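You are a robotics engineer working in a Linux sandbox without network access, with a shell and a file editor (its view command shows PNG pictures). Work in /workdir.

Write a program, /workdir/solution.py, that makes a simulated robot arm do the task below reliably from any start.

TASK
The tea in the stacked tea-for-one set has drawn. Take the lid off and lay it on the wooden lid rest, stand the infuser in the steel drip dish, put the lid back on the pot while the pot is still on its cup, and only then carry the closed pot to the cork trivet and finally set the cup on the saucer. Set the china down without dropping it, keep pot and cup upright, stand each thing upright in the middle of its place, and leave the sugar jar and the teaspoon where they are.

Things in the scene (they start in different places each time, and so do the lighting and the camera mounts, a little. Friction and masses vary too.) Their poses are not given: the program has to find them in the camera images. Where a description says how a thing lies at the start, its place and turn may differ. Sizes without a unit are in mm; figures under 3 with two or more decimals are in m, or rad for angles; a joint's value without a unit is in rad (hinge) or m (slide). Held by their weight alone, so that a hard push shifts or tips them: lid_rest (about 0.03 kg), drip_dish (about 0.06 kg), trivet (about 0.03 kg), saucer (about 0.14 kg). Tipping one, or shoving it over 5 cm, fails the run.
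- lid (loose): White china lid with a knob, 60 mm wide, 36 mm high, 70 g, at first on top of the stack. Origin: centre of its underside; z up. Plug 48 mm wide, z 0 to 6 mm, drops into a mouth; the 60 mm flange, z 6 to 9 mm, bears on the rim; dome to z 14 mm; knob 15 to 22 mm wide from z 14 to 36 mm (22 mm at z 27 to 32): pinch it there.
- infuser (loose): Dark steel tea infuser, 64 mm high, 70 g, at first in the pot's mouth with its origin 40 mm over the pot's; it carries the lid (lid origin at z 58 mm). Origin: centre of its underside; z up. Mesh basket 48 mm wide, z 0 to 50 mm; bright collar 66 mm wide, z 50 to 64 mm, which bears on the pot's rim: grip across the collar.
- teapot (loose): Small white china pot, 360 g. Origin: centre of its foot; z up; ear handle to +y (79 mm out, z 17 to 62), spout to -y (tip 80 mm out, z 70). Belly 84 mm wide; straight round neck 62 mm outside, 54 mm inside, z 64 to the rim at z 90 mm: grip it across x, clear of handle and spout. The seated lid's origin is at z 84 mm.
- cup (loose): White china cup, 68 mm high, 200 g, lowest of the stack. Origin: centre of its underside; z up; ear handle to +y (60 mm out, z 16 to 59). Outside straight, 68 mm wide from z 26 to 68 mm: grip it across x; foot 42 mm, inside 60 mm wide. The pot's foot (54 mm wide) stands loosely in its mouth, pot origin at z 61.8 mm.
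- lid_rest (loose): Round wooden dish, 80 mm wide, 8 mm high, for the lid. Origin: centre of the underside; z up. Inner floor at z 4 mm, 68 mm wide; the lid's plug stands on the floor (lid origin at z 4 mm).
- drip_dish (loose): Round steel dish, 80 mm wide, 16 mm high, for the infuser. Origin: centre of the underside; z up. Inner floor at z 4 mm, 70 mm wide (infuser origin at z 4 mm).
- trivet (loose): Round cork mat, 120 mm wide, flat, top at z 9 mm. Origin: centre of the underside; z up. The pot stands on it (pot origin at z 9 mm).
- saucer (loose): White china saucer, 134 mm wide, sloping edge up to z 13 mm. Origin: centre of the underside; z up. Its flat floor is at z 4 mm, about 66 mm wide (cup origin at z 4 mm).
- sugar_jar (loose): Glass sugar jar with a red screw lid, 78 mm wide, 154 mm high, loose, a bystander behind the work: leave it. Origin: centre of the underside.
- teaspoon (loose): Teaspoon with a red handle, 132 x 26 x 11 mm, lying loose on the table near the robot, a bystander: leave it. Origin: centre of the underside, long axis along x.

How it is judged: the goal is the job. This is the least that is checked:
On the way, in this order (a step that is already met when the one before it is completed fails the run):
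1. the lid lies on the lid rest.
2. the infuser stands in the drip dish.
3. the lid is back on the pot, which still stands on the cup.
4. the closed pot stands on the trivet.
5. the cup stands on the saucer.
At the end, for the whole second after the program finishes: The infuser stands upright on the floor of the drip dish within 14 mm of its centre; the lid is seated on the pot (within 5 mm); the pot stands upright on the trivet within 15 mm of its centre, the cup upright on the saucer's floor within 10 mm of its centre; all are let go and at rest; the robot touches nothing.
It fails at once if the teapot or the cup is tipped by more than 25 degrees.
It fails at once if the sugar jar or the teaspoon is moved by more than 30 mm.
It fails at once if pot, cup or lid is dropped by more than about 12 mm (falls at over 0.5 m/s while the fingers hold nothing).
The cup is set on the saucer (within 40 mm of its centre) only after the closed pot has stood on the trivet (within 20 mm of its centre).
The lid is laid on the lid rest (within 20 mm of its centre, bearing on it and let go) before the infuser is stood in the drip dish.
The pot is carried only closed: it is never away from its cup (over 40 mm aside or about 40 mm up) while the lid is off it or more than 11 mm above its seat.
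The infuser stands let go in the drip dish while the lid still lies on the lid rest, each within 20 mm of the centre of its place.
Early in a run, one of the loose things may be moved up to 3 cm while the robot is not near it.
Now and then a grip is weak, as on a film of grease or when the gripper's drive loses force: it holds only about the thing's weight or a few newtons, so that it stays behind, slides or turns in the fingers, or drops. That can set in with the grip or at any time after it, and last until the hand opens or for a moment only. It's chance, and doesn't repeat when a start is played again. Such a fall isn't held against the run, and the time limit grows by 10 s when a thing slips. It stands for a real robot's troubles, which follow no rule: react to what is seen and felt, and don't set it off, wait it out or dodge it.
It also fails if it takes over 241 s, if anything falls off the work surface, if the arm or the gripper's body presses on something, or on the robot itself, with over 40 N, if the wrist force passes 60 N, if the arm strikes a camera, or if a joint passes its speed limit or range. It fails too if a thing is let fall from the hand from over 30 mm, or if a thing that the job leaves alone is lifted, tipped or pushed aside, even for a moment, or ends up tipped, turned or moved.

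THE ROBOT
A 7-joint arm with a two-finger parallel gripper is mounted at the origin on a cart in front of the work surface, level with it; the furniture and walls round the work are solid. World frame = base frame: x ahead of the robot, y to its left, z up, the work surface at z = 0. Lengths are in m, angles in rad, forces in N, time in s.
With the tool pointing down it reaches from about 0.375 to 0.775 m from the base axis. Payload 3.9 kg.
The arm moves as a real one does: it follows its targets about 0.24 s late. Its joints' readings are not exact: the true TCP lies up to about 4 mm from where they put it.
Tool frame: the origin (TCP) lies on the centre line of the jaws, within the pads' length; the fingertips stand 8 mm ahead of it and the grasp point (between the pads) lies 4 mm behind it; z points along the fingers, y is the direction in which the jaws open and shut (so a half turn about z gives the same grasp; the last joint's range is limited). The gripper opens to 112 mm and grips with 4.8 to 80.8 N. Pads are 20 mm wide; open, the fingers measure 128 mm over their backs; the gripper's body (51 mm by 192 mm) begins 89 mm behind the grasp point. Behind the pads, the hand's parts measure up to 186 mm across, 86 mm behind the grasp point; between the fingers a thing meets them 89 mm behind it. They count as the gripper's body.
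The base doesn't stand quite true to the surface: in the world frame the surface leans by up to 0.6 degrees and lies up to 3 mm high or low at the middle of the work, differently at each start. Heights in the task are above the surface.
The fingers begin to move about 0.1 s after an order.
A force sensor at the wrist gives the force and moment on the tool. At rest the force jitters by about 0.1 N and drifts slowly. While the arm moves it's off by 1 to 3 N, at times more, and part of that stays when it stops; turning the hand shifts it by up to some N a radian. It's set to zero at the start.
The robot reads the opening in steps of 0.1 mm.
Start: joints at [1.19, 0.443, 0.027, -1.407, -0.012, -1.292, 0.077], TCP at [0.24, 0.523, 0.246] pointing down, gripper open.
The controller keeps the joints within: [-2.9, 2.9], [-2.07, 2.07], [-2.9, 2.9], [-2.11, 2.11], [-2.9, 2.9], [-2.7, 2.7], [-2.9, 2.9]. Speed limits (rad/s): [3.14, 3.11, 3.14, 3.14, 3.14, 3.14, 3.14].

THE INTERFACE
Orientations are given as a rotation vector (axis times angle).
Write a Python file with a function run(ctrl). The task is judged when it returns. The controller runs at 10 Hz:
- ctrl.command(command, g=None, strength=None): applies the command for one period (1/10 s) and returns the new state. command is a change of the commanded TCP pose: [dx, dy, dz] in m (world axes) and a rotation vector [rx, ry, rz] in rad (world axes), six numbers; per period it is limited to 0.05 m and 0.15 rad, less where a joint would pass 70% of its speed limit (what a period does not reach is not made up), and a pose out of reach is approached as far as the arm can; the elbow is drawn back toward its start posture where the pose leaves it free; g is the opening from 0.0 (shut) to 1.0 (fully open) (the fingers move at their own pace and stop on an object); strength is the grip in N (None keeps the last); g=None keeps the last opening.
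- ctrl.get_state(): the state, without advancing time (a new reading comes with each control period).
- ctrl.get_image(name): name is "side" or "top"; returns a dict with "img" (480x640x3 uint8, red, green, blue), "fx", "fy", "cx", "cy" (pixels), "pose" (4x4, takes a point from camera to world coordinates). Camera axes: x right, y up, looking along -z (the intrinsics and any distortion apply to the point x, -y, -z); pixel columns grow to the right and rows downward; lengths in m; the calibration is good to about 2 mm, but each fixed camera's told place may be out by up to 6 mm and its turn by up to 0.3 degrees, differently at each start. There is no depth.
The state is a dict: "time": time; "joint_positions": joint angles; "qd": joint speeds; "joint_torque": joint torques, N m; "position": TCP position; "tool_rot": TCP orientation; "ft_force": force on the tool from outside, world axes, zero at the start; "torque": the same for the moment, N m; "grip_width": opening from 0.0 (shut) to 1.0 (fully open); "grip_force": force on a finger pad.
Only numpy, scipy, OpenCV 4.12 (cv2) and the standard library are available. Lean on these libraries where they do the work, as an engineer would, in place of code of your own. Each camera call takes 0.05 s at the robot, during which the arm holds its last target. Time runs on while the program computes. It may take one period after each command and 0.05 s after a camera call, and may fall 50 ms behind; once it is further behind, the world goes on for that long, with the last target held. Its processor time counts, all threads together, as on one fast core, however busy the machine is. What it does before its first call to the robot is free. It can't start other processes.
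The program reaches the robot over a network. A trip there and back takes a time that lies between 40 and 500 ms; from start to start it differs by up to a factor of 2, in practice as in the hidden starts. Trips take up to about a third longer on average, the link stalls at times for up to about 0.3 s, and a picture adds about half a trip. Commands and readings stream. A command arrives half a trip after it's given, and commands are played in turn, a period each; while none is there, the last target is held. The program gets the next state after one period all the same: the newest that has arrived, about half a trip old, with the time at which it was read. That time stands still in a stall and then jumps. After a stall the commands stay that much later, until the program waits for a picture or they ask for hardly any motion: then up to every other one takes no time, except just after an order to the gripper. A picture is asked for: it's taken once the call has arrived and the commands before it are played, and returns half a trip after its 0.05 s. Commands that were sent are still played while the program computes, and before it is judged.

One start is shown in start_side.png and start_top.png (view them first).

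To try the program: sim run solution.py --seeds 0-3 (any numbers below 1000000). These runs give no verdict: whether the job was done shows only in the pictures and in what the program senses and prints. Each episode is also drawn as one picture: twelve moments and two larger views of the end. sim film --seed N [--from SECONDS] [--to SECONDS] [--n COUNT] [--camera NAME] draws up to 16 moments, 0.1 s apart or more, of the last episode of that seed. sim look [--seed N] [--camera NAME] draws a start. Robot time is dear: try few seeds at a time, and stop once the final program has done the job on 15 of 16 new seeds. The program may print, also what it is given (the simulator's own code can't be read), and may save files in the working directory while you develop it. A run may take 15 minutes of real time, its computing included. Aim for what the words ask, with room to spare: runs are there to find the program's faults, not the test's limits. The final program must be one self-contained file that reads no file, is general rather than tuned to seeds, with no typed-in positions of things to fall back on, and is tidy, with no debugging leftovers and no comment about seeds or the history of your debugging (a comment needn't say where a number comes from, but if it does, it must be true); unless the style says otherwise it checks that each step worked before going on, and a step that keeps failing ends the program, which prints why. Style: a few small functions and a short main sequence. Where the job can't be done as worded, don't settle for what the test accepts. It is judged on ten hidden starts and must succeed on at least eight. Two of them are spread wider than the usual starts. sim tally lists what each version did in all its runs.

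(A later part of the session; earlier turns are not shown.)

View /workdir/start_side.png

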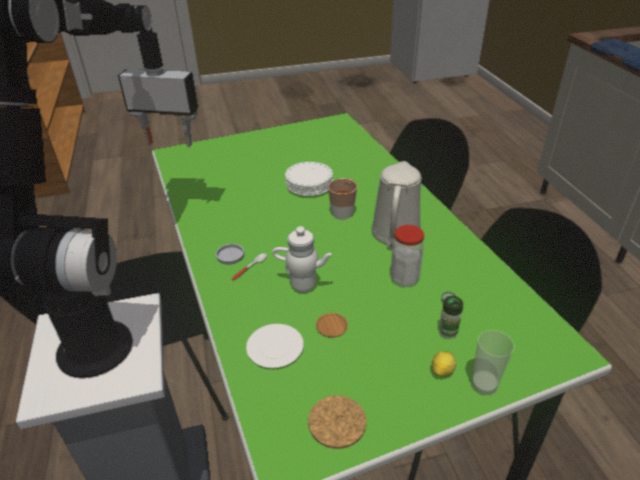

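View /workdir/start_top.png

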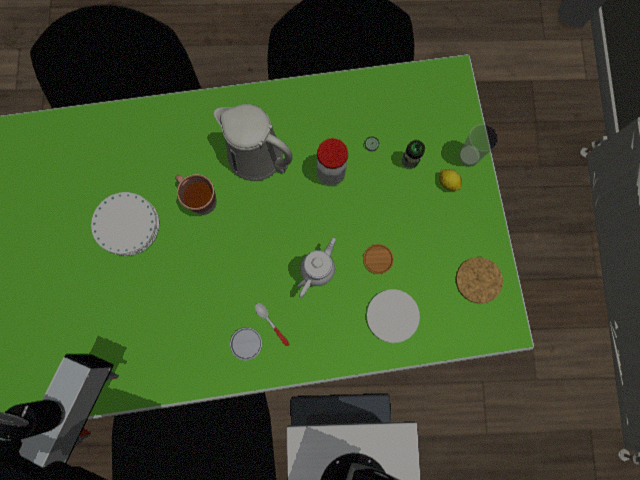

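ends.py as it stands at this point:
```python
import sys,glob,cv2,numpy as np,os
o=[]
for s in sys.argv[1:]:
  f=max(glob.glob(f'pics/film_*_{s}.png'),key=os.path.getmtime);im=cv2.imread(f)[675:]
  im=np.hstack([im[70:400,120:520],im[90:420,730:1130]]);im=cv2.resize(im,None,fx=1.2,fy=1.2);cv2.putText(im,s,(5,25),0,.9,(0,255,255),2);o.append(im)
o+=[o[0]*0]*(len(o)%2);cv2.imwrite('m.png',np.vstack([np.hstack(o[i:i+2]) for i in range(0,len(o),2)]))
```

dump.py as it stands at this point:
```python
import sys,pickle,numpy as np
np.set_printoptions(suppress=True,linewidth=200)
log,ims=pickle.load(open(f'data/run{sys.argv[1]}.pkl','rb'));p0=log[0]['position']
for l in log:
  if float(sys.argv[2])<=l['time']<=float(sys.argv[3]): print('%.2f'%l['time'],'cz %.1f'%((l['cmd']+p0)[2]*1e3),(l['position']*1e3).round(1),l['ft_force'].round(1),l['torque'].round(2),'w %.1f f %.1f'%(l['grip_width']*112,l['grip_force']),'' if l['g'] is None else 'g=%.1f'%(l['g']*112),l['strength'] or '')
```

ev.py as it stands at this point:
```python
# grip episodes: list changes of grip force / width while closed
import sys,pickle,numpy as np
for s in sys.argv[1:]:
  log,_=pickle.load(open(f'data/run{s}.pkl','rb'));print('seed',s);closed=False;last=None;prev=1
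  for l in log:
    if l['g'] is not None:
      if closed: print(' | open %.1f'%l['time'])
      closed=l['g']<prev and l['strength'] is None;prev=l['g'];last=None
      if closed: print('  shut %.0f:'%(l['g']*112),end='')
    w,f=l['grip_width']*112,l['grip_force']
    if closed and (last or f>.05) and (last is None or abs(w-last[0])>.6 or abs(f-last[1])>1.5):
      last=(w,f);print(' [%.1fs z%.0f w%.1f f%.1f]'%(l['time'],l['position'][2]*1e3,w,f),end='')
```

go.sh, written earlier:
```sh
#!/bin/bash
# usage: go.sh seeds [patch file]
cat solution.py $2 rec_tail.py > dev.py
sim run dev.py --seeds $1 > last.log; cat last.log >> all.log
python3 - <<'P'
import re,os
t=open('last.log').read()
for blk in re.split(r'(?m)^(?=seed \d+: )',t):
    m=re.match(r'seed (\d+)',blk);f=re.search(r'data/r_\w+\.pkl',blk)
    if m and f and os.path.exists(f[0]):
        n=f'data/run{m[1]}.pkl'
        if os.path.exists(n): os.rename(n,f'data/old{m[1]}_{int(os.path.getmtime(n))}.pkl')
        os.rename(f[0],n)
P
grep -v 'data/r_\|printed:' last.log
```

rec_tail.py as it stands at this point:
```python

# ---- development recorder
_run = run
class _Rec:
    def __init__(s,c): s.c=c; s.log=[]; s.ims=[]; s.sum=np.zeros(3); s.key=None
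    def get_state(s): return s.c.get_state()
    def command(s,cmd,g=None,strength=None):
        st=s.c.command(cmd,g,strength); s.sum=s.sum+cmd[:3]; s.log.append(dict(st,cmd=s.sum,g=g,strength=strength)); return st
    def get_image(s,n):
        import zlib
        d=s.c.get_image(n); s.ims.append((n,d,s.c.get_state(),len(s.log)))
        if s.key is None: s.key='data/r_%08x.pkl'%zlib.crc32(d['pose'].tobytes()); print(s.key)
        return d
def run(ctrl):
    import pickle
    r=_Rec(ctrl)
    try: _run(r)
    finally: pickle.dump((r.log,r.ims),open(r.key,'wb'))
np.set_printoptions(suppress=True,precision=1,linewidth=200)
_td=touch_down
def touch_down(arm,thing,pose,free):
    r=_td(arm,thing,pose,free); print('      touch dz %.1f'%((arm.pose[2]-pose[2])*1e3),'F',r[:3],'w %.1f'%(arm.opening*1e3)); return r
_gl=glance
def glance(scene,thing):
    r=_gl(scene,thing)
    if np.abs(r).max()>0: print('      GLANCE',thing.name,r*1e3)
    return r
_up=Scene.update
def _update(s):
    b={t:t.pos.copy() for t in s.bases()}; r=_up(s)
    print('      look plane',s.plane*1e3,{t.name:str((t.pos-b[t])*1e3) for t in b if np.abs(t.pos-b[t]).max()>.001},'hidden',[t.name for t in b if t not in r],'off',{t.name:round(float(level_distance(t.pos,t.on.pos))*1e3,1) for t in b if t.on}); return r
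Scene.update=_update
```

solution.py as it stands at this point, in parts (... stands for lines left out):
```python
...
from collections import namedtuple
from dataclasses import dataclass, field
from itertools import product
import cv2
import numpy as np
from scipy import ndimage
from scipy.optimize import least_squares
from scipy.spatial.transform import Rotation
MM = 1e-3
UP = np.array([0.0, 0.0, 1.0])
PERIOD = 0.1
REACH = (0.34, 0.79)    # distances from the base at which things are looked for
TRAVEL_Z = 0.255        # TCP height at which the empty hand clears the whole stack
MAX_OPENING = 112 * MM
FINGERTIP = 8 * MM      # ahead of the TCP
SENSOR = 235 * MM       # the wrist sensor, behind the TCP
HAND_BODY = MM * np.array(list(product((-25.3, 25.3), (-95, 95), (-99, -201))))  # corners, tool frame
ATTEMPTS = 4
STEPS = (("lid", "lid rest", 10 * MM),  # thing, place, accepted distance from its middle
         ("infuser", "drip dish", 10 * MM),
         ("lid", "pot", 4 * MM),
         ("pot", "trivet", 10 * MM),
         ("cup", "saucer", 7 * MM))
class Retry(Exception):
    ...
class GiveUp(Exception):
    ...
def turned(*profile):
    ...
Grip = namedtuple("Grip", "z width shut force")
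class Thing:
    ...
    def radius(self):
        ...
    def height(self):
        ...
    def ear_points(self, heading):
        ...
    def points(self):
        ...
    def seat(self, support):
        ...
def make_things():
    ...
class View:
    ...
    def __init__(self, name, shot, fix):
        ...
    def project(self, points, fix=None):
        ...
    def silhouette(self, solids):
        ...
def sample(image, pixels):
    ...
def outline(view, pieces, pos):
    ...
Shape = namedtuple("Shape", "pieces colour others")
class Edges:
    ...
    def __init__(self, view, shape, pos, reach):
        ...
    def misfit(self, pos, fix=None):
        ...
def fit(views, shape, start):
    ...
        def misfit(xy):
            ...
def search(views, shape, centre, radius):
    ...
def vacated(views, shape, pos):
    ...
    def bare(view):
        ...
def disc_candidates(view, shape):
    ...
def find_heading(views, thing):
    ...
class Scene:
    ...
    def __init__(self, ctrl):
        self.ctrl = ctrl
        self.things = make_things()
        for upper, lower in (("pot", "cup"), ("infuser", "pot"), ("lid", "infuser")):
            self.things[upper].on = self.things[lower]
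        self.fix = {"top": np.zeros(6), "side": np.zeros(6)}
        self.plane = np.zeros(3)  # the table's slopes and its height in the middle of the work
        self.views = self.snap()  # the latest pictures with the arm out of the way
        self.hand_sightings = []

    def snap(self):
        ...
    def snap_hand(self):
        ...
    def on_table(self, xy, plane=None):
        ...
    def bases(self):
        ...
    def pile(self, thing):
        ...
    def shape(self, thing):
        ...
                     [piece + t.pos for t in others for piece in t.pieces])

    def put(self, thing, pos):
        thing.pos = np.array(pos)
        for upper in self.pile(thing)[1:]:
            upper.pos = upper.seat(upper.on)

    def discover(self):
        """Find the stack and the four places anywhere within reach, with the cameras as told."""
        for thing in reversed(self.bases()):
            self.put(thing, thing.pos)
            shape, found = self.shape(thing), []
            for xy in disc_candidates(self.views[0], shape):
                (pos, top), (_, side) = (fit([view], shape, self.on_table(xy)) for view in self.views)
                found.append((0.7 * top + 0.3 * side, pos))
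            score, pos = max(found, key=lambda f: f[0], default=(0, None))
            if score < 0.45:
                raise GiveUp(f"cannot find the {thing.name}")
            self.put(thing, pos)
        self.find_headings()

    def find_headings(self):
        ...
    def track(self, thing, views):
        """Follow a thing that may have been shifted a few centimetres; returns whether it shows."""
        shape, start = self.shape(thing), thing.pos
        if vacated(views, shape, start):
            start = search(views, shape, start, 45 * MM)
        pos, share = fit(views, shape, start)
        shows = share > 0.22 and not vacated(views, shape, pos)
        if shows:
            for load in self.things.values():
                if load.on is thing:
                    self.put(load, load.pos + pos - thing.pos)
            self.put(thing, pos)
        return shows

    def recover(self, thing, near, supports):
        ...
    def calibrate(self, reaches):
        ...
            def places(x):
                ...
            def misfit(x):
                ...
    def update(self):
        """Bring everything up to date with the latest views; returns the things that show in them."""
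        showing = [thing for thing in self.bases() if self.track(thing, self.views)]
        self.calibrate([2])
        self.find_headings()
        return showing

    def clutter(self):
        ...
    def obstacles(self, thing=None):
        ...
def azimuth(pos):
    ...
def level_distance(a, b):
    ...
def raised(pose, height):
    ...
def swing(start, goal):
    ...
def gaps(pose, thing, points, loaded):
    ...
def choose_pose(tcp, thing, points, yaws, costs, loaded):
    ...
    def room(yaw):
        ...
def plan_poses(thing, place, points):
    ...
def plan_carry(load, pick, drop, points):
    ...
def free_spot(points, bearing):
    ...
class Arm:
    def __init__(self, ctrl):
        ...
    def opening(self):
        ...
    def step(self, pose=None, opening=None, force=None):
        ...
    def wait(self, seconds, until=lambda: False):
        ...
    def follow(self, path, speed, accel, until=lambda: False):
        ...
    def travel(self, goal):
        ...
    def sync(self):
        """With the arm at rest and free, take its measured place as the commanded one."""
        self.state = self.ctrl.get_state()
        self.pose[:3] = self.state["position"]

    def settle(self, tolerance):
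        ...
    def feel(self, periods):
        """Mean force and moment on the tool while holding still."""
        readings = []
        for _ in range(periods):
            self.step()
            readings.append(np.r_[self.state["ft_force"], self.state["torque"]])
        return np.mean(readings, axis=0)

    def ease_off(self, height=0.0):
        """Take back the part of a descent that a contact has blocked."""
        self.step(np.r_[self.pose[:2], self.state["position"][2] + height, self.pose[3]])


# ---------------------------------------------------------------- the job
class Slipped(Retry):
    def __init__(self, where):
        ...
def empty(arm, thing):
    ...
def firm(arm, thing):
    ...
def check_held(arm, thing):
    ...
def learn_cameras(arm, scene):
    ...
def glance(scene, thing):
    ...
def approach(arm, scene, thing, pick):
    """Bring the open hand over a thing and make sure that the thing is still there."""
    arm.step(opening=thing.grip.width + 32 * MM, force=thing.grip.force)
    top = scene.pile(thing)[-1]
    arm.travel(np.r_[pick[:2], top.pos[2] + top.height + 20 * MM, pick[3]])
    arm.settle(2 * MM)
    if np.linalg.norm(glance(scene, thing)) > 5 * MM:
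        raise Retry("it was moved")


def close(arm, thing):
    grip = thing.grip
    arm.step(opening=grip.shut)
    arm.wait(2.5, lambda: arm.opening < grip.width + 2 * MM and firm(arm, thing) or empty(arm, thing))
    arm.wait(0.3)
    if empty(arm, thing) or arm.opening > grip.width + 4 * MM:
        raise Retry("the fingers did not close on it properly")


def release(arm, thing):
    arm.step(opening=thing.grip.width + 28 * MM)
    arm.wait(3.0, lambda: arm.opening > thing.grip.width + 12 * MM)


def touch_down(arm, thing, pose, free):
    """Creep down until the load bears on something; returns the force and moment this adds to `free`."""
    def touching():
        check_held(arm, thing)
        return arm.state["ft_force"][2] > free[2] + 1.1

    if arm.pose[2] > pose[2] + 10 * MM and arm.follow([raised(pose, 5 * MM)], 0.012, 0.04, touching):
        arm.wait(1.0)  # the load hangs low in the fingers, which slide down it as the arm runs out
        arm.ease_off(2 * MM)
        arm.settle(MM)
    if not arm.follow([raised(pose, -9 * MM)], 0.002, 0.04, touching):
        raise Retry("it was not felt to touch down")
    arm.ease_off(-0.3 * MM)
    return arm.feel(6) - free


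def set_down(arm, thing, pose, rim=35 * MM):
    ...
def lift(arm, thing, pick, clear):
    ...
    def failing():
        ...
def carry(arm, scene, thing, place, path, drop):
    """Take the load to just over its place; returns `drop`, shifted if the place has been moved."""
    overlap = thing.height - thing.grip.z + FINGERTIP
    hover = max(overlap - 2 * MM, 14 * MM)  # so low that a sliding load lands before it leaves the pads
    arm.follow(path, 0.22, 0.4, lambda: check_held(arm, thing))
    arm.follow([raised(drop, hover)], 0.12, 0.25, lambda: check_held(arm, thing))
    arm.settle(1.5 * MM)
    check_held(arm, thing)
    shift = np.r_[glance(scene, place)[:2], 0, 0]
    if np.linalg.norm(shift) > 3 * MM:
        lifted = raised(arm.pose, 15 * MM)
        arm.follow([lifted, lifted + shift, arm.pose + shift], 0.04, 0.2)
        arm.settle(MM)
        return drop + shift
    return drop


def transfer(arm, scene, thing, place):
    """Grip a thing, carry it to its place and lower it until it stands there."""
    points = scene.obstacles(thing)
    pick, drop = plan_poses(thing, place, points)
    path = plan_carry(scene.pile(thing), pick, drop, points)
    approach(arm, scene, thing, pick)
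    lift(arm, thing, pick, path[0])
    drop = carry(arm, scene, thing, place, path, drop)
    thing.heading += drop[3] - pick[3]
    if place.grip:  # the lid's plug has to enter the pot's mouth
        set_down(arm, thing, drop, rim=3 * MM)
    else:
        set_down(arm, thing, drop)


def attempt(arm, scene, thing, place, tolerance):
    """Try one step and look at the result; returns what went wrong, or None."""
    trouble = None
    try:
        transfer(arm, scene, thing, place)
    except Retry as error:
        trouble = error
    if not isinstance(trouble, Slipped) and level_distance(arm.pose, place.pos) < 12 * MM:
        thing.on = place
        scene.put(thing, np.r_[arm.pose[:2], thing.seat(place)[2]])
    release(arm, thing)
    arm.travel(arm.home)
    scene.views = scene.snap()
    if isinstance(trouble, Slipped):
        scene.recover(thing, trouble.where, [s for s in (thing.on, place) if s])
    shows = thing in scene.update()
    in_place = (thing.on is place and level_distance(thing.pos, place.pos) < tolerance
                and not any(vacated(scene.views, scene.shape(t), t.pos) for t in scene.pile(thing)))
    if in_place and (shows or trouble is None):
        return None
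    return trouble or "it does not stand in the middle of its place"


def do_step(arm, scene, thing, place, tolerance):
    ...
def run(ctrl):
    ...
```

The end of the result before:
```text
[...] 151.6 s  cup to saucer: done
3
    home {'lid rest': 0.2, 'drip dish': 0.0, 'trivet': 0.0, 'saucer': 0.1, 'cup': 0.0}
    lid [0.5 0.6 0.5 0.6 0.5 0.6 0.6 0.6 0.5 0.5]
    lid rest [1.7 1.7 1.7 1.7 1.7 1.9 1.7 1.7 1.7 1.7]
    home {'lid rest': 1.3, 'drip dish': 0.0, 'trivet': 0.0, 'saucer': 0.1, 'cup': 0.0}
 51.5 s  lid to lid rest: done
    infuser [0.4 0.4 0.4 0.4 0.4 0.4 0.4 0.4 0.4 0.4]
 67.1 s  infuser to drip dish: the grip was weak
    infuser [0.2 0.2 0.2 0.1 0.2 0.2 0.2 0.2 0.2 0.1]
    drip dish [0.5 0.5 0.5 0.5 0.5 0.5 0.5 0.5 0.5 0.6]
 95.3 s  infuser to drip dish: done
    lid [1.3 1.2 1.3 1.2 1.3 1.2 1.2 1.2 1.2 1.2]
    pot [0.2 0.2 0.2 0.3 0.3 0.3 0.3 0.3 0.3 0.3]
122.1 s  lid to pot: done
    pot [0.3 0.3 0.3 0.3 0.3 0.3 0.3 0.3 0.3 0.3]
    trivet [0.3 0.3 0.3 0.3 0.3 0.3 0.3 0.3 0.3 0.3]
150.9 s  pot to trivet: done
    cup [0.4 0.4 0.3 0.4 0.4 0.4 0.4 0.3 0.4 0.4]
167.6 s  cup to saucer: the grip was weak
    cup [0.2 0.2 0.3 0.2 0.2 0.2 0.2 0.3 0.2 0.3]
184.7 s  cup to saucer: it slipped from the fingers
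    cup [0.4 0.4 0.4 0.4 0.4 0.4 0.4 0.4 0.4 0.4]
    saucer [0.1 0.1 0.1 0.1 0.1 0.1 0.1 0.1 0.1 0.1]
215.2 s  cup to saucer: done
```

```bash
cd /workdir; python3 - <<'E'
t=open('solution.py').read()
a="arm.wait(2.5, lambda: arm.opening < grip.width + 2 * MM and firm(arm, thing) or empty(arm, thing))"
assert a in t
open('solution.py','w').write(t.replace(a,"arm.wait(2.5, lambda: arm.opening < grip.width + 2 * MM)"))
E
cat > inj.py <<'E'
_carry=carry
def carry(arm,scene,thing,place,path,drop):
    f=DROPS.pop(place.name,None)
    if f is not None:
        st=arm.step;n=[0]
        def step(pose=None,opening=None,force=None):
            if n[0]==0 and pose is not None and np.argmin(level_distance(path,pose))>=f*60: opening=arm.opening+.002;n[0]=1
            elif 0<n[0]<3:
                n[0]+=1
                if n[0]==3: opening=thing.grip.shut
            st(pose,opening,force)
        arm.step=step
    d=_carry(arm,scene,thing,place,path,drop)
    if place.name=='pot' and OFF:
        o=np.r_[OFF.pop(),0,0];arm.follow([arm.pose+o],.02,.1);arm.wait(1);d=d+o
    return d
E
for c in "7|{'lid rest':.6,'saucer':.5}|[(.004,-.004)]" "8|{'drip dish':.6,'pot':.3}|[]" "9|{'trivet':.85}|[(-.004,-.003)]"; do IFS='|' read s d o <<< "$c"; (echo "DROPS=$d;OFF=$o"; cat inj.py) > patch.py; ./go.sh $s patch.py; done; python3 ends.py 7 8 9
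```

View /workdir/m.png

```text
seed 7: ran (192.52 s, 3.47 s of it while the program computed)
  peaks (forces smoothed over 0.04 s; joint_speed as a share of its limit): {'wrist_N': 23.64, 'joint_speed': 0.47}
          look plane [ 6.7 12.7 -2.7] {'saucer': '[23.1  7.6  0.1]'} hidden [] off {}
          look plane [ 8.4 12.9 -2.3] {} hidden [] off {}
     37.5 s  lid to lid rest: it slipped from the fingers
          touch dz -0.9 F [-2.1  1.9 11.8] w 20.5
          look plane [ 7.8 12.5 -1.8] {} hidden [] off {'lid': 0.0}
     62.2 s  lid to lid rest: done
          touch dz -0.7 F [-1.2  0.5  8.5] w 66.9
          look plane [ 5.8 12.  -1.9] {} hidden [] off {'infuser': 1.7, 'lid': 0.0}
     86.7 s  infuser to drip dish: done
          touch dz 3.5 F [-0.3  0.2  4.6] w 20.5
          touch dz -2.3 F [-1.5  0.9  8.4] w 20.5
          look plane [ 5.8 12.1 -1.7] {} hidden [] off {'infuser': 1.7}
    120.2 s  lid to pot: done
          touch dz 0.2 F [-0.7  0.3  8.5] w 60.9
          look plane [ 4.9 11.2 -1.7] {'cup': '[-1.5 -0.7  0. ]', 'pot': '[ 0.9 -1.8  0.1]'} hidden [] off {'pot': 1.9, 'infuser': 1.7}
    148.0 s  pot to trivet: done
          look plane [ 2.3 11.4 -1.7] {} hidden [] off {'pot': 2.0, 'infuser': 1.7}
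    163.9 s  cup to saucer: it slipped from the fingers
          touch dz -1.0 F [-1.2 -0.4  8.2] w 66.2
          look plane [10.9  5.4 -3.1] {'lid rest': '[ 0.1 -0.1 -1.1]', 'saucer': '[ 0.5  1.  -4.4]', 'cup': '[ 0.5  4.4 -4.3]'} hidden [] off {'cup': 3.4, 'pot': 1.9, 'infuser': 1.6}
    189.7 s  cup to saucer: done
seed 7 drawn, picture: /workdir/pics/film_35_7.png
1 run
seed 8: ran (70.09 s, 1.64 s of it while the program computed)
  peaks (forces smoothed over 0.04 s; joint_speed as a share of its limit): {'wrist_N': 12.39, 'joint_speed': 0.28}
          look plane [-3.8  2.3 -2.8] {'lid rest': '[16.7  4.6 -0.3]'} hidden [] off {}
          touch dz -1.6 F [-2.2  0.6  9.8] w 20.5
          look plane [-4.6  1.6 -2.2] {'lid': '[1.4 0.4 0.6]'} hidden [] off {'lid': 1.7}
     49.1 s  lid to lid rest: done
    Stopped: the infuser slipped and is not to be seen standing upright
seed 8 drawn, picture: /workdir/pics/film_36_8.png
1 run
seed 9: ran (181.2 s, 2.69 s of it while the program computed)
  peaks (forces smoothed over 0.04 s; joint_speed as a share of its limit): {'wrist_N': 24.07, 'joint_speed': 0.33}
          look plane [-4.2 -3.5 -1.9] {'drip dish': '[-13.1  19.4  -0.6]'} hidden [] off {}
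          touch dz -1.2 F [-1.1 -1.2  7. ] w 20.5
          look plane [-5.1 -2.9 -3.2] {'lid rest': '[-0.1  1.1 -1. ]', 'drip dish': '[-0.1  0.3 -1.5]', 'trivet': '[-0.   0.6 -1.3]', 'saucer': '[ 0.2  0.4 -1.5]', 'cup': '[-0.1  0.3 -1.3]', 'lid': '[-0.2  1.7 -1. ]'} hidden [] off {'lid': 0.6}
     46.7 s  lid to lid rest: done
          touch dz -1.1 F [-1.1  1.5  8.2] w 65.6
          look plane [-4.1 -2.5 -3.4] {'infuser': '[ 1.9 -0.7 -0.4]'} hidden [] off {'infuser': 2.1, 'lid': 0.6}
     72.9 s  infuser to drip dish: done
          touch dz 4.8 F [0.3 0.4 1.3] w 20.5
          touch dz 5.2 F [0.4 0.5 2.9] w 20.5
          touch dz 4.9 F [0.6 0.3 3. ] w 20.5
          touch dz -0.1 F [0.8 0.1 7.1] w 20.5
          look plane [-3.6 -3.  -3.7] {} hidden [] off {'infuser': 2.1}
    111.4 s  lid to pot: done
          look plane [-4.8 -2.4 -4.2] {'trivet': '[ 1.1  0.1 -0.4]', 'cup': '[-2.8 -1.2 -0.4]'} hidden [] off {'pot': 33.5, 'infuser': 2.1}
    129.7 s  pot to trivet: it slipped from the fingers
          touch dz -0.8 F [-2.   1.5 11.5] w 61.0
          look plane [-6.3 -1.  -4.2] {} hidden [] off {'pot': 0.9, 'infuser': 2.1}
    155.0 s  pot to trivet: done
          touch dz -0.7 F [-1.3  0.7  8.7] w 66.2
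          look plane [-4.6 -0.4 -3.8] {} hidden [] off {'cup': 0.9, 'pot': 1.1, 'infuser': 2.1}
    178.6 s  cup to saucer: done
seed 9 drawn, picture: /workdir/pics/film_37_9.png
1 run
```

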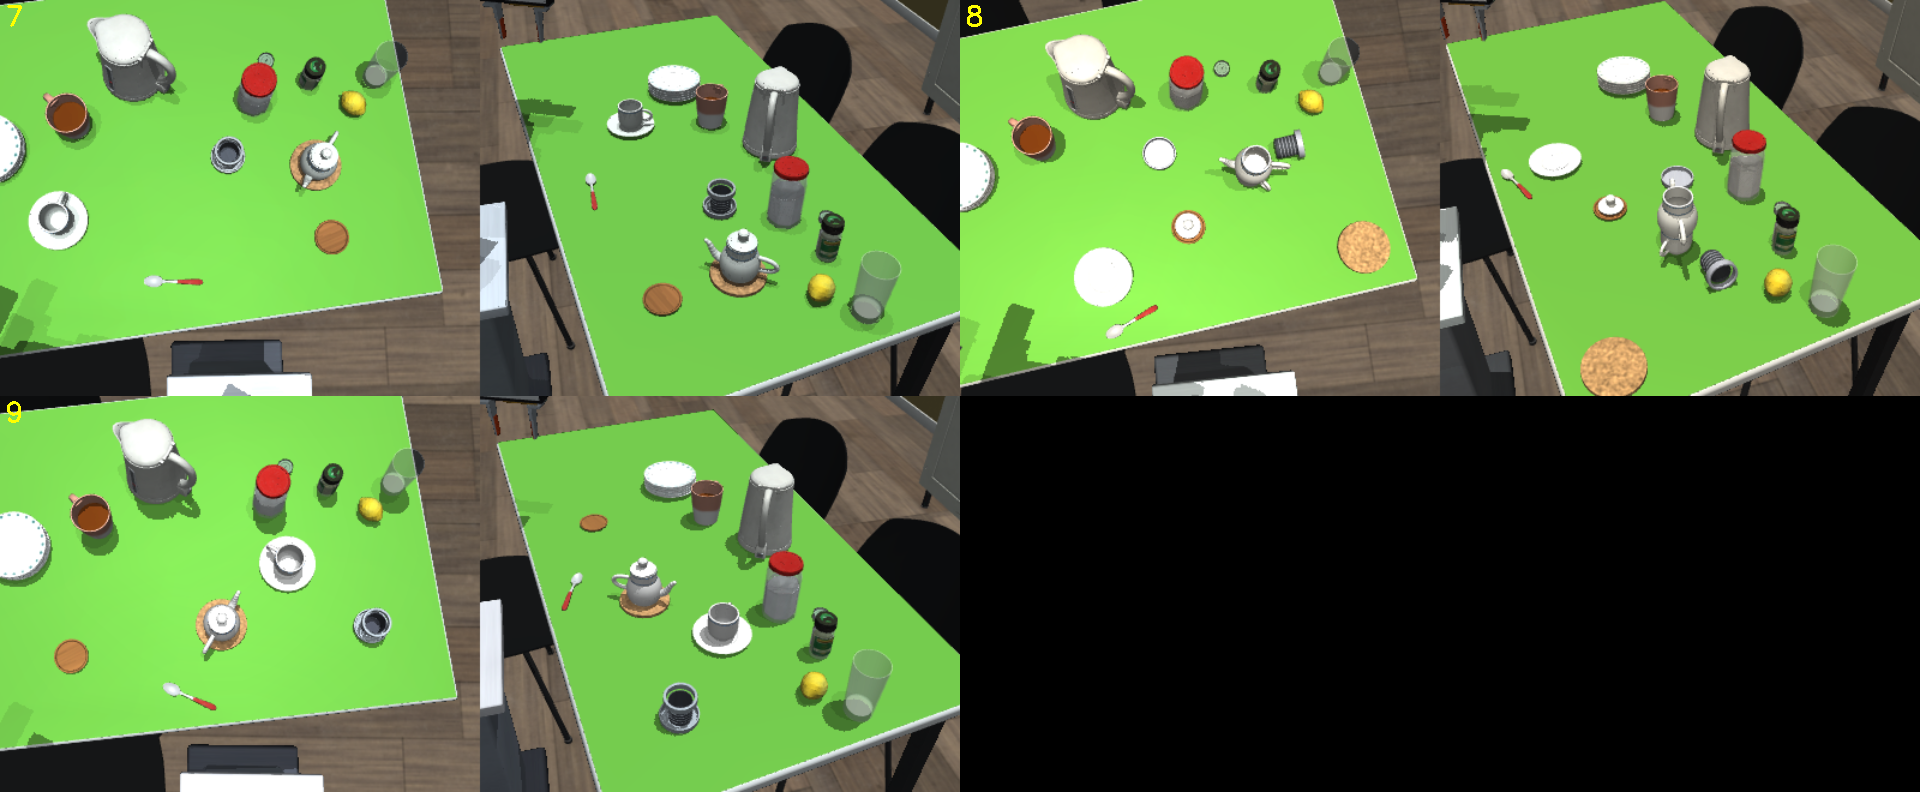

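```bash
cd /workdir; python3 dump.py 9 86 107 | awk 'NR%4==0' | cut -c1-110; python3 ev.py 7 8 9
```

```text
86.38 cz 184.4 [460.4 -78.6 186.7] [-0.4 -0.2 -0.7] [0.   0.01 0.01] w 20.5 f 9.0  
86.78 cz 184.4 [460.2 -78.7 184.1] [-0.2 -0.3 -0.8] [ 0.   -0.01  0.  ] w 20.5 f 9.0  
87.17 cz 184.4 [460.  -78.7 183.2] [-0.4 -0.2 -1.1] [-0.   -0.01  0.01] w 20.5 f 9.0  
88.45 cz 184.4 [460.3 -78.7 185. ] [-0.5 -0.2 -0.8] [-0.01 -0.01  0.  ] w 20.5 f 9.0  
88.86 cz 184.4 [458.7 -79.9 185. ] [-0.4 -0.3 -0.6] [ 0.01 -0.   -0.  ] w 20.5 f 9.0  
89.24 cz 184.4 [456.5 -81.6 185. ] [-0.5 -0.4 -0.8] [ 0. -0.  0.] w 20.5 f 9.0  
89.63 cz 184.4 [456.4 -81.7 185. ] [-0.3 -0.3 -1. ] [ 0.   -0.    0.01] w 20.5 f 9.0  
90.05 cz 184.4 [456.4 -81.7 185. ] [-0.3 -0.3 -1. ] [ 0.   -0.    0.01] w 20.5 f 9.0  
90.43 cz 181.1 [456.3 -81.7 185. ] [-0.3 -0.2 -0.8] [ 0.   -0.01  0.  ] w 20.5 f 9.0  
90.86 cz 176.6 [456.5 -81.7 183.3] [-0.7 -0.3 -0.9] [0.   0.01 0.  ] w 20.5 f 9.0  
91.22 cz 174.2 [456.8 -81.7 180.9] [-0.6 -0.2 -0.6] [-0.01 -0.01  0.01] w 20.5 f 9.0  
91.62 cz 173.4 [456.5 -81.7 175.5] [-0.3 -0.  -0.2] [ 0.04 -0.06  0.01] w 20.5 f 9.0  
92.03 cz 174.2 [456.5 -81.7 174.4] [0.  0.1 0.5] [ 0.08 -0.12  0.01] w 20.5 f 9.0  
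92.42 cz 174.2 [456.5 -81.7 174.1] [0.  0.2 0.4] [ 0.08 -0.12  0.01] w 20.5 f 9.0  
92.85 cz 178.3 [456.8 -81.7 174. ] [0.1 0.2 0.4] [ 0.1 -0.1  0. ] w 20.5 f 9.0  
93.24 cz 181.2 [454.6 -81.6 175.1] [ 0.3  0.1 -0.2] [ 0.07 -0.18 -0.  ] w 20.5 f 9.0  
93.65 cz 181.2 [454.9 -81.5 181.2] [-0.5 -0.4 -0.9] [-0.   -0.01  0.01] w 20.5 f 9.0  
94.04 cz 181.2 [455.4 -81.1 182.7] [-0.5 -0.3 -1. ] [-0.   -0.01  0.  ] w 20.5 f 9.0  
94.45 cz 181.2 [454.3 -80.6 182. ] [-0.4 -0.4 -0.9] [ 0.   -0.01  0.02] w 20.5 f 9.0  
94.84 cz 180.8 [454.  -81.  181.9] [-0.5 -0.4 -0.9] [ 0.   -0.01  0.01] w 20.5 f 9.0  
95.22 cz 176.7 [453.8 -80.8 181.8] [-0.3 -0.3 -0.9] [ 0.   -0.    0.01] w 20.5 f 9.0  
95.65 cz 174.2 [453.7 -80.9 180.2] [-0.4 -0.6 -0.6] [ 0.   -0.    0.01] w 20.5 f 9.0  
96.05 cz 173.4 [454.1 -80.9 176.1] [-0.6 -0.2 -0.4] [ 0.01 -0.01  0.01] w 20.5 f 9.0  
96.44 cz 174.6 [454.2 -81.  174.5] [-0.1  0.1  1.9] [ 0.09 -0.11 -0.  ] w 20.5 f 9.0  
96.81 cz 174.6 [454.1 -80.9 174.2] [-0.1  0.1  2.1] [ 0.09 -0.1   0.01] w 20.5 f 9.0  
97.24 cz 178.6 [453.8 -80.8 174.2] [0.  0.1 2. ] [ 0.07 -0.1   0.  ] w 20.5 f 9.0  
97.58 cz 181.6 [452.1 -80.6 174.5] [ 0.2 -0.3  1.3] [-0.03 -0.12  0.01] w 20.5 f 9.0  
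98.03 cz 181.6 [454.  -80.6 181.4] [-0.3 -0.3 -0.8] [-0.   -0.01  0.01] w 20.5 f 9.0  
98.38 cz 181.6 [454.6 -80.1 182.1] [-0.3 -0.2 -0.8] [ 0. -0.  0.] w 20.5 f 9.0  
98.83 cz 181.6 [454.9 -79.  182.2] [-0.5 -0.2 -0.7] [ 0. -0. -0.] w 20.5 f 9.0  
99.23 cz 181.2 [455.1 -78.4 182.2] [-0.5 -0.4 -1. ] [ 0.   -0.01  0.01] w 20.5 f 9.0  
99.66 cz 176.8 [455.1 -78.4 182.2] [-0.5 -0.3 -0.9] [-0.   -0.01  0.01] w 20.5 f 9.0  
100.06 cz 174.2 [456.9 -78.6 181.9] [-0.4 -0.4 -0.7] [ 0.   -0.03  0.01] w 20.5 f 9.0  
100.40 cz 173.4 [455.4 -78.7 176.7] [-0.5 -0.2 -0.8] [0.   0.   0.01] w 20.5 f 9.0  
100.85 cz 174.2 [455.3 -78.7 174.6] [-0.   0.2  1.6] [ 0.12 -0.1  -0.  ] w 20.5 f 9.0  
101.23 cz 174.2 [455.2 -78.3 174.1] [0.2 0.  2.4] [ 0.08 -0.11 -0.  ] w 20.5 f 9.0  
101.66 cz 177.0 [455.2 -78.3 174.1] [ 0.2 -0.   2.4] [ 0.08 -0.1   0.  ] w 20.5 f 9.0  
102.05 cz 181.2 [453.2 -78.1 174.1] [-0.2 -0.2  1.3] [ 0.04 -0.05  0.  ] w 20.5 f 9.0  
102.44 cz 181.2 [454.9 -78.1 180.1] [-0.6 -0.2 -1. ] [ 0.   -0.01  0.01] w 20.5 f 9.0  
102.86 cz 181.2 [457.4 -78.3 182.4] [-0.4 -0.2 -0.8] [-0.01 -0.02 -0.  ] w 20.5 f 9.0  
103.24 cz 181.2 [457.7 -78.3 182.5] [-0.5 -0.2 -0.9] [-0.   -0.01 -0.  ] w 20.5 f 9.0  
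103.62 cz 177.8 [457.6 -78.6 182.6] [-0.5 -0.2 -1. ] [ 0.01 -0.01  0.01] w 20.5 f 9.0  
104.03 cz 174.4 [458.2 -78.7 181.1] [-0.8 -0.4 -1.1] [-0.01 -0.01  0.01] w 20.5 f 9.0  
104.42 cz 173.6 [457.8 -78.8 176.1] [-0.5 -0.2 -0.8] [ 0. -0.  0.] w 20.5 f 9.0  
104.83 cz 172.8 [457.5 -79.2 174.6] [-0.3 -0.1 -0.8] [-0.   -0.01  0.  ] w 20.5 f 9.0  
105.25 cz 172.0 [457.6 -78.9 173.7] [-0.3 -0.1 -0.6] [ 0.   -0.04  0.  ] w 20.5 f 9.0  
105.64 cz 171.2 [457.6 -78.9 172.9] [-0.1 -0.2 -0.5] [-0.01 -0.1   0.  ] w 20.5 f 9.0  
106.03 cz 170.4 [457.7 -78.9 172.1] [ 0.  -0.2 -0.6] [-0.03 -0.14  0.01] w 20.5 f 9.0  
106.45 cz 169.7 [457.6 -78.6 171.3] [ 0.3 -0.4 -0.5] [-0.06 -0.16 -0.  ] w 20.5 f 9.0  
106.83 cz 168.9 [457.6 -78.6 170.5] [ 0.2 -0.5 -0.6] [-0.05 -0.17  0.01] w 20.5 f 9.0  
seed 7
  shut 10: [29.0s z184 w20.5 f9.0] | open 32.0
  shut 10: [32.1s z143 w20.5 f9.0] [32.4s z102 w22.1 f0.0] [32.6s z75 w17.4 f0.0] [32.7s z69 w12.4 f0.0] [32.7s z64 w10.4 f0.0] | open 33.0
  shut 10: [46.9s z22 w20.5 f9.0] | open 57.8
  shut 58: [69.9s z160 w66.9 f9.0] | open 82.6
  shut 10: [96.3s z25 w20.5 f9.0] | open 117.2
  shut 60: [130.2s z136 w60.9 f16.0] | open 143.3
  shut 60: [156.6s z51 w69.0 f0.3] [156.7s z51 w66.2 f12.0] | open 159.2
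  shut 60: [159.4s z91 w66.2 f12.0] [159.6s z92 w67.7 f0.0] [159.8s z94 w64.0 f0.0] [159.9s z94 w60.4 f0.0] | open 160.2
  shut 60: [174.5s z53 w69.0 f1.2] [174.6s z53 w66.3 f12.0] | open 186.0
seed 8
  shut 10: [33.2s z183 w20.5 f9.0] | open 45.2
  shut 58: [59.3s z157 w66.7 f9.0] [59.5s z157 w64.4 f10.7] [59.6s z157 w64.2 f9.0] | open 62.3
  shut 58: [62.5s z238 w64.2 f9.0] [62.7s z234 w65.5 f0.0] [62.9s z223 w66.2 f0.0] [63.0s z213 w59.5 f0.0] [63.0s z204 w58.3 f0.0] | open 63.2
seed 9
  shut 10: [30.9s z185 w20.5 f9.0] | open 43.6
  shut 58: [56.3s z158 w65.6 f9.0] | open 68.3
  shut 10: [80.6s z27 w20.5 f9.0] | open 107.8
  shut 60: [122.3s z134 w61.8 f0.6] [122.4s z134 w60.7 f16.0] | open 124.8
  shut 60: [124.9s z170 w60.7 f16.0] [125.1s z165 w60.9 f0.9] [125.2s z158 w62.5 f0.0] [125.2s z152 w62.8 f7.6] [125.3s z149 w61.4 f0.0] [125.5s z145 w59.6 f0.0] | open 125.6
  shut 60: [140.1s z80 w62.8 f1.5] [140.2s z80 w61.0 f16.0] | open 151.0
  shut 60: [163.4s z49 w66.2 f12.4] | open 174.5
```

```bash
cd /workdir; python3 - <<'E'
t=open('solution.py').read()
def rep(a,b):
    global t
    assert t.count(a)==1,a
    t=t.replace(a,b)
a=t.index("def touch_down(");b=t.index("def lift(")
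t=t[:a]+'''def touch_down(arm, thing, pose):
    """Creep down until the load bears on something; returns force and moment from before it did."""
    free = arm.feel(4)

    def touching():
        check_held(arm, thing)
        return arm.state["ft_force"][2] > free[2] + 1.1

    if arm.pose[2] > pose[2] + 10 * MM and arm.follow([raised(pose, 5 * MM)], 0.012, 0.04, touching):
        arm.wait(1.0)  # the load hangs low in the fingers, which slide down it as the arm runs out
        arm.ease_off(2 * MM)
        arm.settle(MM)
    if not arm.follow([raised(pose, -9 * MM)], 0.002, 0.04, touching):
        raise Retry("it was not felt to touch down")
    arm.ease_off(-0.3 * MM)
    arm.wait(0.4)
    return free


def step_off_rim(arm, thing, free):
    """Press a little to feel on which side the load is caught, then rise and move away from that side."""
    arm.step(raised(arm.pose, -1.2 * MM))
    arm.wait(1.0)
    fx, fy, _, mx, my, _ = arm.feel(6) - free
    lever = SENSOR + thing.grip.z
    side = np.arctan2(mx - lever * fy, -my - lever * fx)
    lifted = raised(arm.pose, 8 * MM)
    arm.follow([lifted, lifted - 2.5 * MM * np.array([np.cos(side), np.sin(side), 0, 0])], 0.015, 0.05)
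    arm.wait(0.5)
    arm.settle(0.8 * MM)


def set_down(arm, thing, pose, rim=35 * MM):
    """Lower the load by touch; if it lands more than `rim` too high, steer it off what it struck."""
    seated = pose[2] + rim
    for tries_left in reversed(range(ATTEMPTS)):
        free = touch_down(arm, thing, np.r_[arm.pose[:2], pose[2:]])
        if arm.pose[2] < seated:
            return
        seated = max(seated, arm.pose[2] - rim)  # a step down counts too, however low the load hangs
        if tries_left:
            step_off_rim(arm, thing, free)
    raise Retry("it did not drop into its seat")


'''+t[b:]
rep('''    """Take the load to just over its place; returns `drop`, shifted if the place has been moved."""''','''    """Take the load to just over its place, following the place if that has been moved."""''')
rep('''        arm.settle(MM)
        return drop + shift
    return drop
''','''        arm.settle(MM)
''')
rep("    drop = carry(arm,","    carry(arm,")
# loads keep their offsets
rep('''        thing.pos = np.array(pos)
        for upper in self.pile(thing)[1:]:
            upper.pos = upper.seat(upper.on)
''','''        """Note a new position for a thing; what stands on it goes along."""
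        for load in self.things.values():
            if load.on is thing:
                self.put(load, load.pos + pos - thing.pos)
        thing.pos = np.array(pos)
''')
rep('''            for load in self.things.values():
                if load.on is thing:
                    self.put(load, load.pos + pos - thing.pos)
            self.put(thing, pos)
        return shows''','''            self.put(thing, pos)
        return shows''')
rep('''            self.things[upper].on = self.things[lower]
''','''            self.stand(self.things[upper], self.things[lower])
''')
rep('''    def discover(self):''','''    def stand(self, thing, support):
        thing.on = support
        self.put(thing, thing.seat(support))

    def discover(self):''')
rep("            self.put(thing, thing.pos)\n","")
rep('''        thing.on = place
        scene.put(thing, np.r_[arm.pose[:2], thing.seat(place)[2]])
''','''        scene.stand(thing, place)
''')
rep('''        self.calibrate([2])
''','''        if self.things["pot"].on is self.things["cup"]:  # later, too few outlines are left whole
            self.calibrate([2])
''')
rep('''        self.pose[:3] = self.state["position"]
''','''        self.pose[:3], self.turn = self.state["position"], Rotation.from_rotvec(self.state["tool_rot"])
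''')
rep("take its measured place as","take its measured pose as")
rep('''    arm.travel(np.r_[pick[:2], top.pos[2] + top.height + 20 * MM, pick[3]])
    arm.settle(2 * MM)
''','''    arm.travel(np.r_[pick[:2], top.pos[2] + top.height + 20 * MM, pick[3]])
    if not arm.settle(2 * MM):
        arm.sync()
        raise Retry("the arm did not get there")
''')
rep("def ease_off(self, height=0.0):","def ease_off(self, height):")
open('solution.py','w').write(t)
t=open('rec_tail.py').read()
a=t.index("def touch_down");b=t.index("_gl=")
t=t[:a]+'''def touch_down(arm,thing,pose):
    r=_td(arm,thing,pose); print('      touch dz %.1f'%((arm.pose[2]-pose[2])*1e3)); return r
'''+t[b:]
t=t.replace("if np.abs(t.pos-b[t]).max()>.001","if np.abs(t.pos-b[t]).max()>.003").replace("'      look plane',s.plane*1e3,","'      look',")
open('rec_tail.py','w').write(t)
t=open('inj.py').read().replace("    d=_carry","    _carry").replace(";d=d+o","").replace("    return d\n","");open('inj.py','w').write(t)
E
(echo "DROPS={};OFF=[(-.004,-.003)]"; cat inj.py) > patch.py; ./go.sh 21 patch.py; ./go.sh 100-103; python3 ends.py 21 100 101 102 103
```

View /workdir/m.png

```text
seed 21: ran (127.73 s, 2.61 s of it while the program computed)
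  peaks (forces smoothed over 0.04 s; joint_speed as a share of its limit): {'wrist_N': 14.77, 'joint_speed': 0.28}
          look {'saucer': '[21.4 -1.3  0.1]'} hidden [] off {}
          look {} hidden [] off {}
     31.6 s  lid to lid rest: the arm did not get there
          touch dz -0.8
          look {} hidden [] off {'lid': 0.2}
     58.7 s  lid to lid rest: done
          touch dz 0.9
          look {'infuser': '[ 3.9  8.9 -0. ]'} hidden [] off {'infuser': 11.7, 'lid': 0.2}
     84.4 s  infuser to drip dish: it does not stand in the middle of its place
          look {'infuser': '[ 4.9 10.7  0.2]'} hidden [] off {'infuser': 11.8, 'lid': 0.2}
     98.0 s  infuser to drip dish: the fingers did not close on it properly
          look {'infuser': '[ 5.  10.8  0.1]'} hidden [] off {'infuser': 11.9, 'lid': 0.2}
    111.3 s  infuser to drip dish: the fingers did not close on it properly
          look {'infuser': '[ 5.  10.7  0.1]'} hidden [] off {'infuser': 11.7, 'lid': 0.3}
    125.0 s  infuser to drip dish: the fingers did not close on it properly
    Stopped: the infuser did not get to the drip dish in 4 attempts: the fingers did not close on it properly
seed 21 drawn, picture: /workdir/pics/film_38_21.png
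1 run
seed 100: ran (192.14 s, 2.5 s of it while the program computed)
  peaks (forces smoothed over 0.04 s; joint_speed as a share of its limit): {'wrist_N': 23.31, 'joint_speed': 0.3}
          look {'trivet': '[-18.9   8.2  -0.6]'} hidden [] off {}
          look {} hidden [] off {}
     34.1 s  lid to lid rest: the arm did not get there
          look {} hidden [] off {}
     45.6 s  lid to lid rest: the arm did not get there
          touch dz -2.0
          look {} hidden [] off {'lid': 1.6}
     73.5 s  lid to lid rest: done
          touch dz -2.9
          look {} hidden [] off {'infuser': 1.0, 'lid': 1.7}
    104.5 s  infuser to drip dish: done
          touch dz -1.2
          look {} hidden [] off {'infuser': 1.1}
    131.2 s  lid to pot: done
          touch dz -1.4
          look {} hidden [] off {'pot': 2.5, 'infuser': 1.1}
    162.2 s  pot to trivet: done
          touch dz -1.2
          look {} hidden [] off {'cup': 0.5, 'pot': 2.6, 'infuser': 1.1}
    189.4 s  cup to saucer: done
seed 101: ran (173.01 s, 2.51 s of it while the program computed)
  peaks (forces smoothed over 0.04 s; joint_speed as a share of its limit): {'wrist_N': 20.6, 'joint_speed': 0.28}
          look {'drip dish': '[-24.  -16.3  -0.1]'} hidden [] off {}
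          GLANCE lid rest [-0.6  5.6  0. ]
          touch dz -0.9
          look {'lid rest': '[ 0.8 -5.5  0.3]'} hidden [] off {'lid': 4.1}
     49.0 s  lid to lid rest: done
          touch dz -1.8
          look {} hidden [] off {'infuser': 1.7, 'lid': 4.1}
     75.2 s  infuser to drip dish: done
          touch dz -0.6
          look {} hidden [] off {'infuser': 1.8}
    100.3 s  lid to pot: done
          touch dz -1.1
          look {} hidden [] off {'pot': 1.5, 'infuser': 1.7}
    129.9 s  pot to trivet: done
          look {} hidden [] off {'pot': 1.5, 'infuser': 1.8}
    142.8 s  cup to saucer: the arm did not get there
          touch dz -0.8
          look {} hidden [] off {'cup': 0.7, 'pot': 1.5, 'infuser': 1.8}
    170.4 s  cup to saucer: done
seed 102: ran (164.07 s, 2.05 s of it while the program computed)
  peaks (forces smoothed over 0.04 s; joint_speed as a share of its limit): {'wrist_N': 18.03, 'joint_speed': 0.43}
          look {'lid rest': '[-21.1  -4.7  -0.4]'} hidden [] off {}
          touch dz -1.3
          look {} hidden [] off {'lid': 1.3}
     47.3 s  lid to lid rest: done
          touch dz -2.6
          look {} hidden [] off {'infuser': 1.9, 'lid': 1.4}
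     74.8 s  infuser to drip dish: done
          touch dz -2.4
          look {} hidden [] off {'infuser': 1.9}
    102.8 s  lid to pot: done
          touch dz -0.6
          look {} hidden [] off {'pot': 0.5, 'infuser': 2.0}
    130.4 s  pot to trivet: done
          touch dz -0.6
          look {} hidden [] off {'cup': 3.1, 'pot': 0.5, 'infuser': 2.0}
    161.1 s  cup to saucer: done
seed 103: ran (172.94 s, 2.73 s of it while the program computed)
  peaks (forces smoothed over 0.04 s; joint_speed as a share of its limit): {'wrist_N': 18.74, 'joint_speed': 0.43}
          look {'saucer': '[16.  21.  -0.2]'} hidden [] off {}
          touch dz -1.4
          look {} hidden [] off {'lid': 2.0}
     47.8 s  lid to lid rest: done
             weak grip on the infuser: gripping anew
          touch dz 0.4
          look {} hidden [] off {'infuser': 1.4, 'lid': 2.1}
     78.5 s  infuser to drip dish: done
          touch dz 0.1
          look {} hidden [] off {'infuser': 1.4}
    102.4 s  lid to pot: done
          look {} hidden [] off {'infuser': 1.4}
    117.7 s  pot to trivet: it slipped from the fingers
          touch dz 0.1
          look {'cup': '[-5.3 -0.9  0. ]'} hidden [] off {'pot': 0.4, 'infuser': 1.3}
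    143.3 s  pot to trivet: done
          touch dz 1.6
          look {} hidden [] off {'cup': 1.7, 'pot': 0.5, 'infuser': 1.3}
    169.9 s  cup to saucer: done
seed 100 drawn, picture: /workdir/pics/film_42_100.png
seed 101 drawn, picture: /workdir/pics/film_42_101.png
seed 102 drawn, picture: /workdir/pics/film_42_102.png
seed 103 drawn, picture: /workdir/pics/film_42_103.png
4 run
```

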